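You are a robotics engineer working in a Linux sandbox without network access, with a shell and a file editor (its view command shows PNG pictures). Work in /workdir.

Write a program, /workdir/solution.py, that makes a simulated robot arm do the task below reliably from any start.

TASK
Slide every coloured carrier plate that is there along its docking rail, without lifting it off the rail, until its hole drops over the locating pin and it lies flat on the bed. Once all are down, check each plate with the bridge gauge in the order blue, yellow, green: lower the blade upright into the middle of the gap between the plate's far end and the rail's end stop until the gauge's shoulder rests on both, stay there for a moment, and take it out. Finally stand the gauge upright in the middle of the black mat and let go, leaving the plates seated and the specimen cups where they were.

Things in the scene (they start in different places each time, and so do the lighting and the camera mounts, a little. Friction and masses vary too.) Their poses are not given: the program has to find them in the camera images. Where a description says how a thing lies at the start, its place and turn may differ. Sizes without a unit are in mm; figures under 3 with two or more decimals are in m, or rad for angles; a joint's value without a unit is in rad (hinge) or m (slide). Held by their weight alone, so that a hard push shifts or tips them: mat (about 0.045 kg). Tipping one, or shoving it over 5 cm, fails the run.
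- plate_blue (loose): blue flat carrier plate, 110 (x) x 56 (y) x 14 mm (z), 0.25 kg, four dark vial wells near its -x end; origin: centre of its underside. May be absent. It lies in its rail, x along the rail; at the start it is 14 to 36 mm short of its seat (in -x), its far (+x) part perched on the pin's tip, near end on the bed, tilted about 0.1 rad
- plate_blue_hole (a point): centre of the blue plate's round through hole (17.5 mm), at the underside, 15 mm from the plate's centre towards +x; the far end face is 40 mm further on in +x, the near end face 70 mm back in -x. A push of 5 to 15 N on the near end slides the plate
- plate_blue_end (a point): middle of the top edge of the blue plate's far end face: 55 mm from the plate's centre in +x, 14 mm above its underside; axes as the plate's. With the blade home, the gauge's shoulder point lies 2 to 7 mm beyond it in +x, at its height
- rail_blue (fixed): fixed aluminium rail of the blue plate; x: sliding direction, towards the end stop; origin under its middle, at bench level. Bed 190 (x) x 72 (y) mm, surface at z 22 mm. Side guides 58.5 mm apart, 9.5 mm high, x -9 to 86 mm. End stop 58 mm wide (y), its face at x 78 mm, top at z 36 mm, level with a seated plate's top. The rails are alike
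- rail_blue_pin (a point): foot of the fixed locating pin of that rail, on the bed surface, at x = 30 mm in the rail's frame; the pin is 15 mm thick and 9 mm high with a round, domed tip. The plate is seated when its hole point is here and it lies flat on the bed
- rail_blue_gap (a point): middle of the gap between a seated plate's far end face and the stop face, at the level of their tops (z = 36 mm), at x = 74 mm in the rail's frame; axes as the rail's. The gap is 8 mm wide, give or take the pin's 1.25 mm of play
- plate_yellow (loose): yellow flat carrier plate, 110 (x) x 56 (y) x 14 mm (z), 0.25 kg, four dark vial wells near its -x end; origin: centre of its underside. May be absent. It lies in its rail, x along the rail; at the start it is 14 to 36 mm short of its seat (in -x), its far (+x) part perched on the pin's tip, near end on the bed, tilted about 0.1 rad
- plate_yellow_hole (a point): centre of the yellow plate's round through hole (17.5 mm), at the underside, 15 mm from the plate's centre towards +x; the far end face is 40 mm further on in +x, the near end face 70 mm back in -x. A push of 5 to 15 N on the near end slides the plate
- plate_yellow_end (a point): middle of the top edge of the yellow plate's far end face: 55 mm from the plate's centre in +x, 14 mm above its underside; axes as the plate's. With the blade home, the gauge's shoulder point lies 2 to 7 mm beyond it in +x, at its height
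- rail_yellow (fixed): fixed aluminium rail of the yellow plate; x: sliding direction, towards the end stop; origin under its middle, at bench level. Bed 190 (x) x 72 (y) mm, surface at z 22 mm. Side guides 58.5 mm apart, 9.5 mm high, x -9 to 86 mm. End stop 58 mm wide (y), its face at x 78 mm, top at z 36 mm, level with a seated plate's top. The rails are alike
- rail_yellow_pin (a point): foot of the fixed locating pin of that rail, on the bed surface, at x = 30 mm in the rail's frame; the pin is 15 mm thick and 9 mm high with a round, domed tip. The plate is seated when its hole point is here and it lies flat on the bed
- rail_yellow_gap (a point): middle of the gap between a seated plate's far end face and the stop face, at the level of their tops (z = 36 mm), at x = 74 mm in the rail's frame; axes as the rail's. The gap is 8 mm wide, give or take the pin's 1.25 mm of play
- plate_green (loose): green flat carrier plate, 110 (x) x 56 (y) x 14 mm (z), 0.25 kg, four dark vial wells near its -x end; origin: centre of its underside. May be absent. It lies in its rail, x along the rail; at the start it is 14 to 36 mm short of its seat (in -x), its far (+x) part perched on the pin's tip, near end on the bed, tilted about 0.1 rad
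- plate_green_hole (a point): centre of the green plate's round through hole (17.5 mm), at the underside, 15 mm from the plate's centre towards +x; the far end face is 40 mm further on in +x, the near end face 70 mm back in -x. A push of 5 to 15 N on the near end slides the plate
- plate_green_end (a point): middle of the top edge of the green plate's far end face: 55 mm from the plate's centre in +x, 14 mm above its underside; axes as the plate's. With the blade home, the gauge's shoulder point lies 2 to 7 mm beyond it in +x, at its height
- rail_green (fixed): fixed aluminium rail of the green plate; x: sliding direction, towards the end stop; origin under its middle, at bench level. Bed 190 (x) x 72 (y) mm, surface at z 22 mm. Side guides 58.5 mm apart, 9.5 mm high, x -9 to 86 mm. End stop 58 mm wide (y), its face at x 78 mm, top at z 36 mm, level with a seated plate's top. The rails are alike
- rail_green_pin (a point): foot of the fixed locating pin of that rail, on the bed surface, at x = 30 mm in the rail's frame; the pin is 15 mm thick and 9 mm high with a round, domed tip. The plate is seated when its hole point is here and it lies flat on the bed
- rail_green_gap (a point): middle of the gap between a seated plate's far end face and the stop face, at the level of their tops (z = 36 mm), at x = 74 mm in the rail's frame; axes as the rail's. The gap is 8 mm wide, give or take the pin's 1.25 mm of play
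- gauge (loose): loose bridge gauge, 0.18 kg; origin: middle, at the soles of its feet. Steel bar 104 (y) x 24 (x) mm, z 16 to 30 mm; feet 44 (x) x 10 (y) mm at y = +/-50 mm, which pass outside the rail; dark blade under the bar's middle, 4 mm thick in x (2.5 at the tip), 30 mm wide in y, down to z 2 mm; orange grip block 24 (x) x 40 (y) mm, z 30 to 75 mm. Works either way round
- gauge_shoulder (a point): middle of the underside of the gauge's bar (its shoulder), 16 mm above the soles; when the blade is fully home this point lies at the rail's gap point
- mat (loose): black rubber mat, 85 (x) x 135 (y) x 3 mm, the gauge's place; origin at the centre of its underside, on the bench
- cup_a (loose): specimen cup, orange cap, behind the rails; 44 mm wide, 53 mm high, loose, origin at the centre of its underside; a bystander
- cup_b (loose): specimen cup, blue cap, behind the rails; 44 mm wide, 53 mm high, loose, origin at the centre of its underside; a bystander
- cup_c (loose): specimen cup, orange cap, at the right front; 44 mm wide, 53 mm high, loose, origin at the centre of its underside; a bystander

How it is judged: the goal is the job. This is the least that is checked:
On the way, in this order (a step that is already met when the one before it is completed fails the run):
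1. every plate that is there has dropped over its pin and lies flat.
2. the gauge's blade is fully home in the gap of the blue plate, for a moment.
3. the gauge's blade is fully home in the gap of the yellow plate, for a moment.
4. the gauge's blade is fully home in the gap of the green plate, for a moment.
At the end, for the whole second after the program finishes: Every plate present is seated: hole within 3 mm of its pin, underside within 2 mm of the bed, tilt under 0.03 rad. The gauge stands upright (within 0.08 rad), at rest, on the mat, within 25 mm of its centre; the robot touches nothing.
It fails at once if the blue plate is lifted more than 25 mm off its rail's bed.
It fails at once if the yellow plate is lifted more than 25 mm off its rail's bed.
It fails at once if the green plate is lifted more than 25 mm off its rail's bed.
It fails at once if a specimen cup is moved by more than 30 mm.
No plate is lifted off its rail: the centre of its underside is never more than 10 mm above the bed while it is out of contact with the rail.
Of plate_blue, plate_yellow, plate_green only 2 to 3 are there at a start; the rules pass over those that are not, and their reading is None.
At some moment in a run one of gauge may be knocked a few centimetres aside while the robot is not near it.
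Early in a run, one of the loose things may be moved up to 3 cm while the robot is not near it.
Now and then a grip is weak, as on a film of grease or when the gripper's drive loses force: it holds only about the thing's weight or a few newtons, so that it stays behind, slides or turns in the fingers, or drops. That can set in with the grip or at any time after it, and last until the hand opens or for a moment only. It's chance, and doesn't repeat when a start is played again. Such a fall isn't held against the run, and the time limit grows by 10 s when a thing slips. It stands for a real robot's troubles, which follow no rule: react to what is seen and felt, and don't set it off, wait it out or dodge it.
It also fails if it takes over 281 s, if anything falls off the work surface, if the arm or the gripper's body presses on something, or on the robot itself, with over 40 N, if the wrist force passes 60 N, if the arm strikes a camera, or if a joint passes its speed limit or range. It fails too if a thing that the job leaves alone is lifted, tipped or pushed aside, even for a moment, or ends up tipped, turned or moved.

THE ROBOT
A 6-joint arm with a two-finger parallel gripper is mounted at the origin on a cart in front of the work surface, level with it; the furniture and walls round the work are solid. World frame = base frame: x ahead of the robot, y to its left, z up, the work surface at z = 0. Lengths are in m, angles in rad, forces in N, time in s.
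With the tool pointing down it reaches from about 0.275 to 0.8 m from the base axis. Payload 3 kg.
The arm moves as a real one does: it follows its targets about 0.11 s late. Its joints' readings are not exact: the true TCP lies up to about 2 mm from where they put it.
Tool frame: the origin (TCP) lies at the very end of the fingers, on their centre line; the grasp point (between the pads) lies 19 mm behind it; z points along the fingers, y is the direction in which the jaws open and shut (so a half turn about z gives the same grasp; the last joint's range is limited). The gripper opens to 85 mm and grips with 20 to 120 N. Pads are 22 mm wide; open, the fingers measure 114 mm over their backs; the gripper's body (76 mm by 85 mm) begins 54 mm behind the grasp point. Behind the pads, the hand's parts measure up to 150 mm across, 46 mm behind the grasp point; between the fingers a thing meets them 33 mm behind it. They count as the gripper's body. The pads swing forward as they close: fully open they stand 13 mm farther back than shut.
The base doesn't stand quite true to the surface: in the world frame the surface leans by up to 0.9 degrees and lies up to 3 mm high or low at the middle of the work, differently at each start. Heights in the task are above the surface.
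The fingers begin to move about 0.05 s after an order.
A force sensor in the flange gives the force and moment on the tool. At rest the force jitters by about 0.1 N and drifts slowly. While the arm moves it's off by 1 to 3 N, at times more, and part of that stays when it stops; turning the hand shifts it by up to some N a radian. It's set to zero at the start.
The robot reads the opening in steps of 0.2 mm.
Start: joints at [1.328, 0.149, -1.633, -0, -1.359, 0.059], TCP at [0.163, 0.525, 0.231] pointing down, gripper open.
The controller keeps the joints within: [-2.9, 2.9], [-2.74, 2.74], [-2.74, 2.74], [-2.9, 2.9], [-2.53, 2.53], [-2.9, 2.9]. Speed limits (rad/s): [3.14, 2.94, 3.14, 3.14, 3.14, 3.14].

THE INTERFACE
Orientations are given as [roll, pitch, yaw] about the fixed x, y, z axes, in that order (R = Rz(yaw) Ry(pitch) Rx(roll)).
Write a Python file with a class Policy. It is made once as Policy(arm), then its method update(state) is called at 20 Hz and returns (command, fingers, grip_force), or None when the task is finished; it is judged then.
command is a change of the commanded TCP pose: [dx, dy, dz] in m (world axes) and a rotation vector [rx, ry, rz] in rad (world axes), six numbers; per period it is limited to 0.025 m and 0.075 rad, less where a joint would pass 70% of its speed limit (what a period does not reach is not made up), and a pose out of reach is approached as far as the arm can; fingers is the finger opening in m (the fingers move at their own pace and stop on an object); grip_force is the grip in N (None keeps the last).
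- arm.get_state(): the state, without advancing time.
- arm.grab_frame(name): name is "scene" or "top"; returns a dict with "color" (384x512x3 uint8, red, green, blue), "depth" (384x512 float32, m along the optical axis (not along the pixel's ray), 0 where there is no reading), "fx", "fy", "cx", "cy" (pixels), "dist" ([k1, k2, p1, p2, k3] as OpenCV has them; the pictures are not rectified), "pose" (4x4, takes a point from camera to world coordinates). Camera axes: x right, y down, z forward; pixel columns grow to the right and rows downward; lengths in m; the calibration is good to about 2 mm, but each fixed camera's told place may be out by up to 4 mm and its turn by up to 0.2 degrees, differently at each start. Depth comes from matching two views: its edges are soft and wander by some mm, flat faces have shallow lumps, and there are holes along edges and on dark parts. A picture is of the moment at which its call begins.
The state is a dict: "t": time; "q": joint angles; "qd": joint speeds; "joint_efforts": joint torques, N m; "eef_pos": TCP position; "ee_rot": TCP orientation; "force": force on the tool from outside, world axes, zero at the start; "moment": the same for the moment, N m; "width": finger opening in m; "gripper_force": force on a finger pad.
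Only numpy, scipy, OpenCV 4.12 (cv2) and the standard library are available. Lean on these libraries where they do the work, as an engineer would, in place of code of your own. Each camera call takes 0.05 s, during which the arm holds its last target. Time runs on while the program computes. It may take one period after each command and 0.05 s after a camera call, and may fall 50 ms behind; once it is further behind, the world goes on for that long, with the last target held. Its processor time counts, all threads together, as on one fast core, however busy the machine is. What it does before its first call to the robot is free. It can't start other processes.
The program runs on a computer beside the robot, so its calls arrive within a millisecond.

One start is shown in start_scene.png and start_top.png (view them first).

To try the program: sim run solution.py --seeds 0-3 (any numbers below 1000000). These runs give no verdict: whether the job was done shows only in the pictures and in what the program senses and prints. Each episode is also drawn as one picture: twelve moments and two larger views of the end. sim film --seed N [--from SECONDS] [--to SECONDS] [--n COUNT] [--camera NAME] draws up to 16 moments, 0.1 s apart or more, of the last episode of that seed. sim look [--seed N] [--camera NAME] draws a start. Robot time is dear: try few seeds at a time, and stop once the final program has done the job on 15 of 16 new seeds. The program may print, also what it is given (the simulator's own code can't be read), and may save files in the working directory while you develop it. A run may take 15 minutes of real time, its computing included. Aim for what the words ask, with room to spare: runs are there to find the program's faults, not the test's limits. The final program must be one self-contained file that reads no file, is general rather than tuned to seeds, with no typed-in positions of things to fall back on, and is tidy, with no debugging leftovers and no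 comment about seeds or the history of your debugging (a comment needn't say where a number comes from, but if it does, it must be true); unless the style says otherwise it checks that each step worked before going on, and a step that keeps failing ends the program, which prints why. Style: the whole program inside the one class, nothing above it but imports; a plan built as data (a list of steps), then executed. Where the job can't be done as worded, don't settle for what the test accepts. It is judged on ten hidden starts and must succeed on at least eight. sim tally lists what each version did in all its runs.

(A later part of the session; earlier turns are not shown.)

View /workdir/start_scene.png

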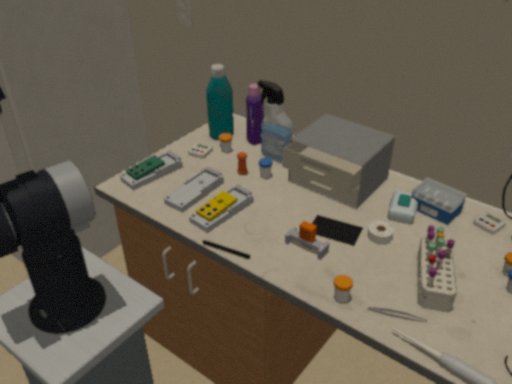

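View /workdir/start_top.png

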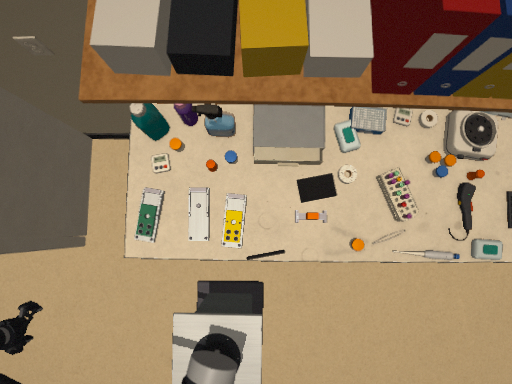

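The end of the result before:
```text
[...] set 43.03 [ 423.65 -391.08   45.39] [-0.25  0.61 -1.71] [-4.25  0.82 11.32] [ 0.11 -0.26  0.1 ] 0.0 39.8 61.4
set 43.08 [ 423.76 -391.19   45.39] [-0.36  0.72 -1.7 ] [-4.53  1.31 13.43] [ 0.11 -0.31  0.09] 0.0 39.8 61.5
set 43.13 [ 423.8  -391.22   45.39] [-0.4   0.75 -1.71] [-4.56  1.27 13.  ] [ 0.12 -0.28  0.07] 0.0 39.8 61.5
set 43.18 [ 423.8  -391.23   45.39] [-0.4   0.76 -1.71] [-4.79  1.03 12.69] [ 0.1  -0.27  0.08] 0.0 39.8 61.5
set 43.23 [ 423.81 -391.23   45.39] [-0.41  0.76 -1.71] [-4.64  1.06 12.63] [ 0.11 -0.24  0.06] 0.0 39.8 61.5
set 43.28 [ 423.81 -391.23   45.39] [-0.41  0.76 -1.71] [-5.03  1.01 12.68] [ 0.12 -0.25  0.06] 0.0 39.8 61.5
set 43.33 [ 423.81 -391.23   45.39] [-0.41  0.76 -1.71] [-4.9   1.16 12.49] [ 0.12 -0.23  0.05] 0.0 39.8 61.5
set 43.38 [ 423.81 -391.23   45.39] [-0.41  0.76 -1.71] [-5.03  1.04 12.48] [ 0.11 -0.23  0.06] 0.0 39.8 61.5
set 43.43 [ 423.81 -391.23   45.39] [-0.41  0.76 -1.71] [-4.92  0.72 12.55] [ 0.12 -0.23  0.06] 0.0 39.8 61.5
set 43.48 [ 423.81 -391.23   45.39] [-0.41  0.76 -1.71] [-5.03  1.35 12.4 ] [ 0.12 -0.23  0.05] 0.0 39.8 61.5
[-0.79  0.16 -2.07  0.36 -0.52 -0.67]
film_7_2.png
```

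View /workdir/pics/film_7_2.png

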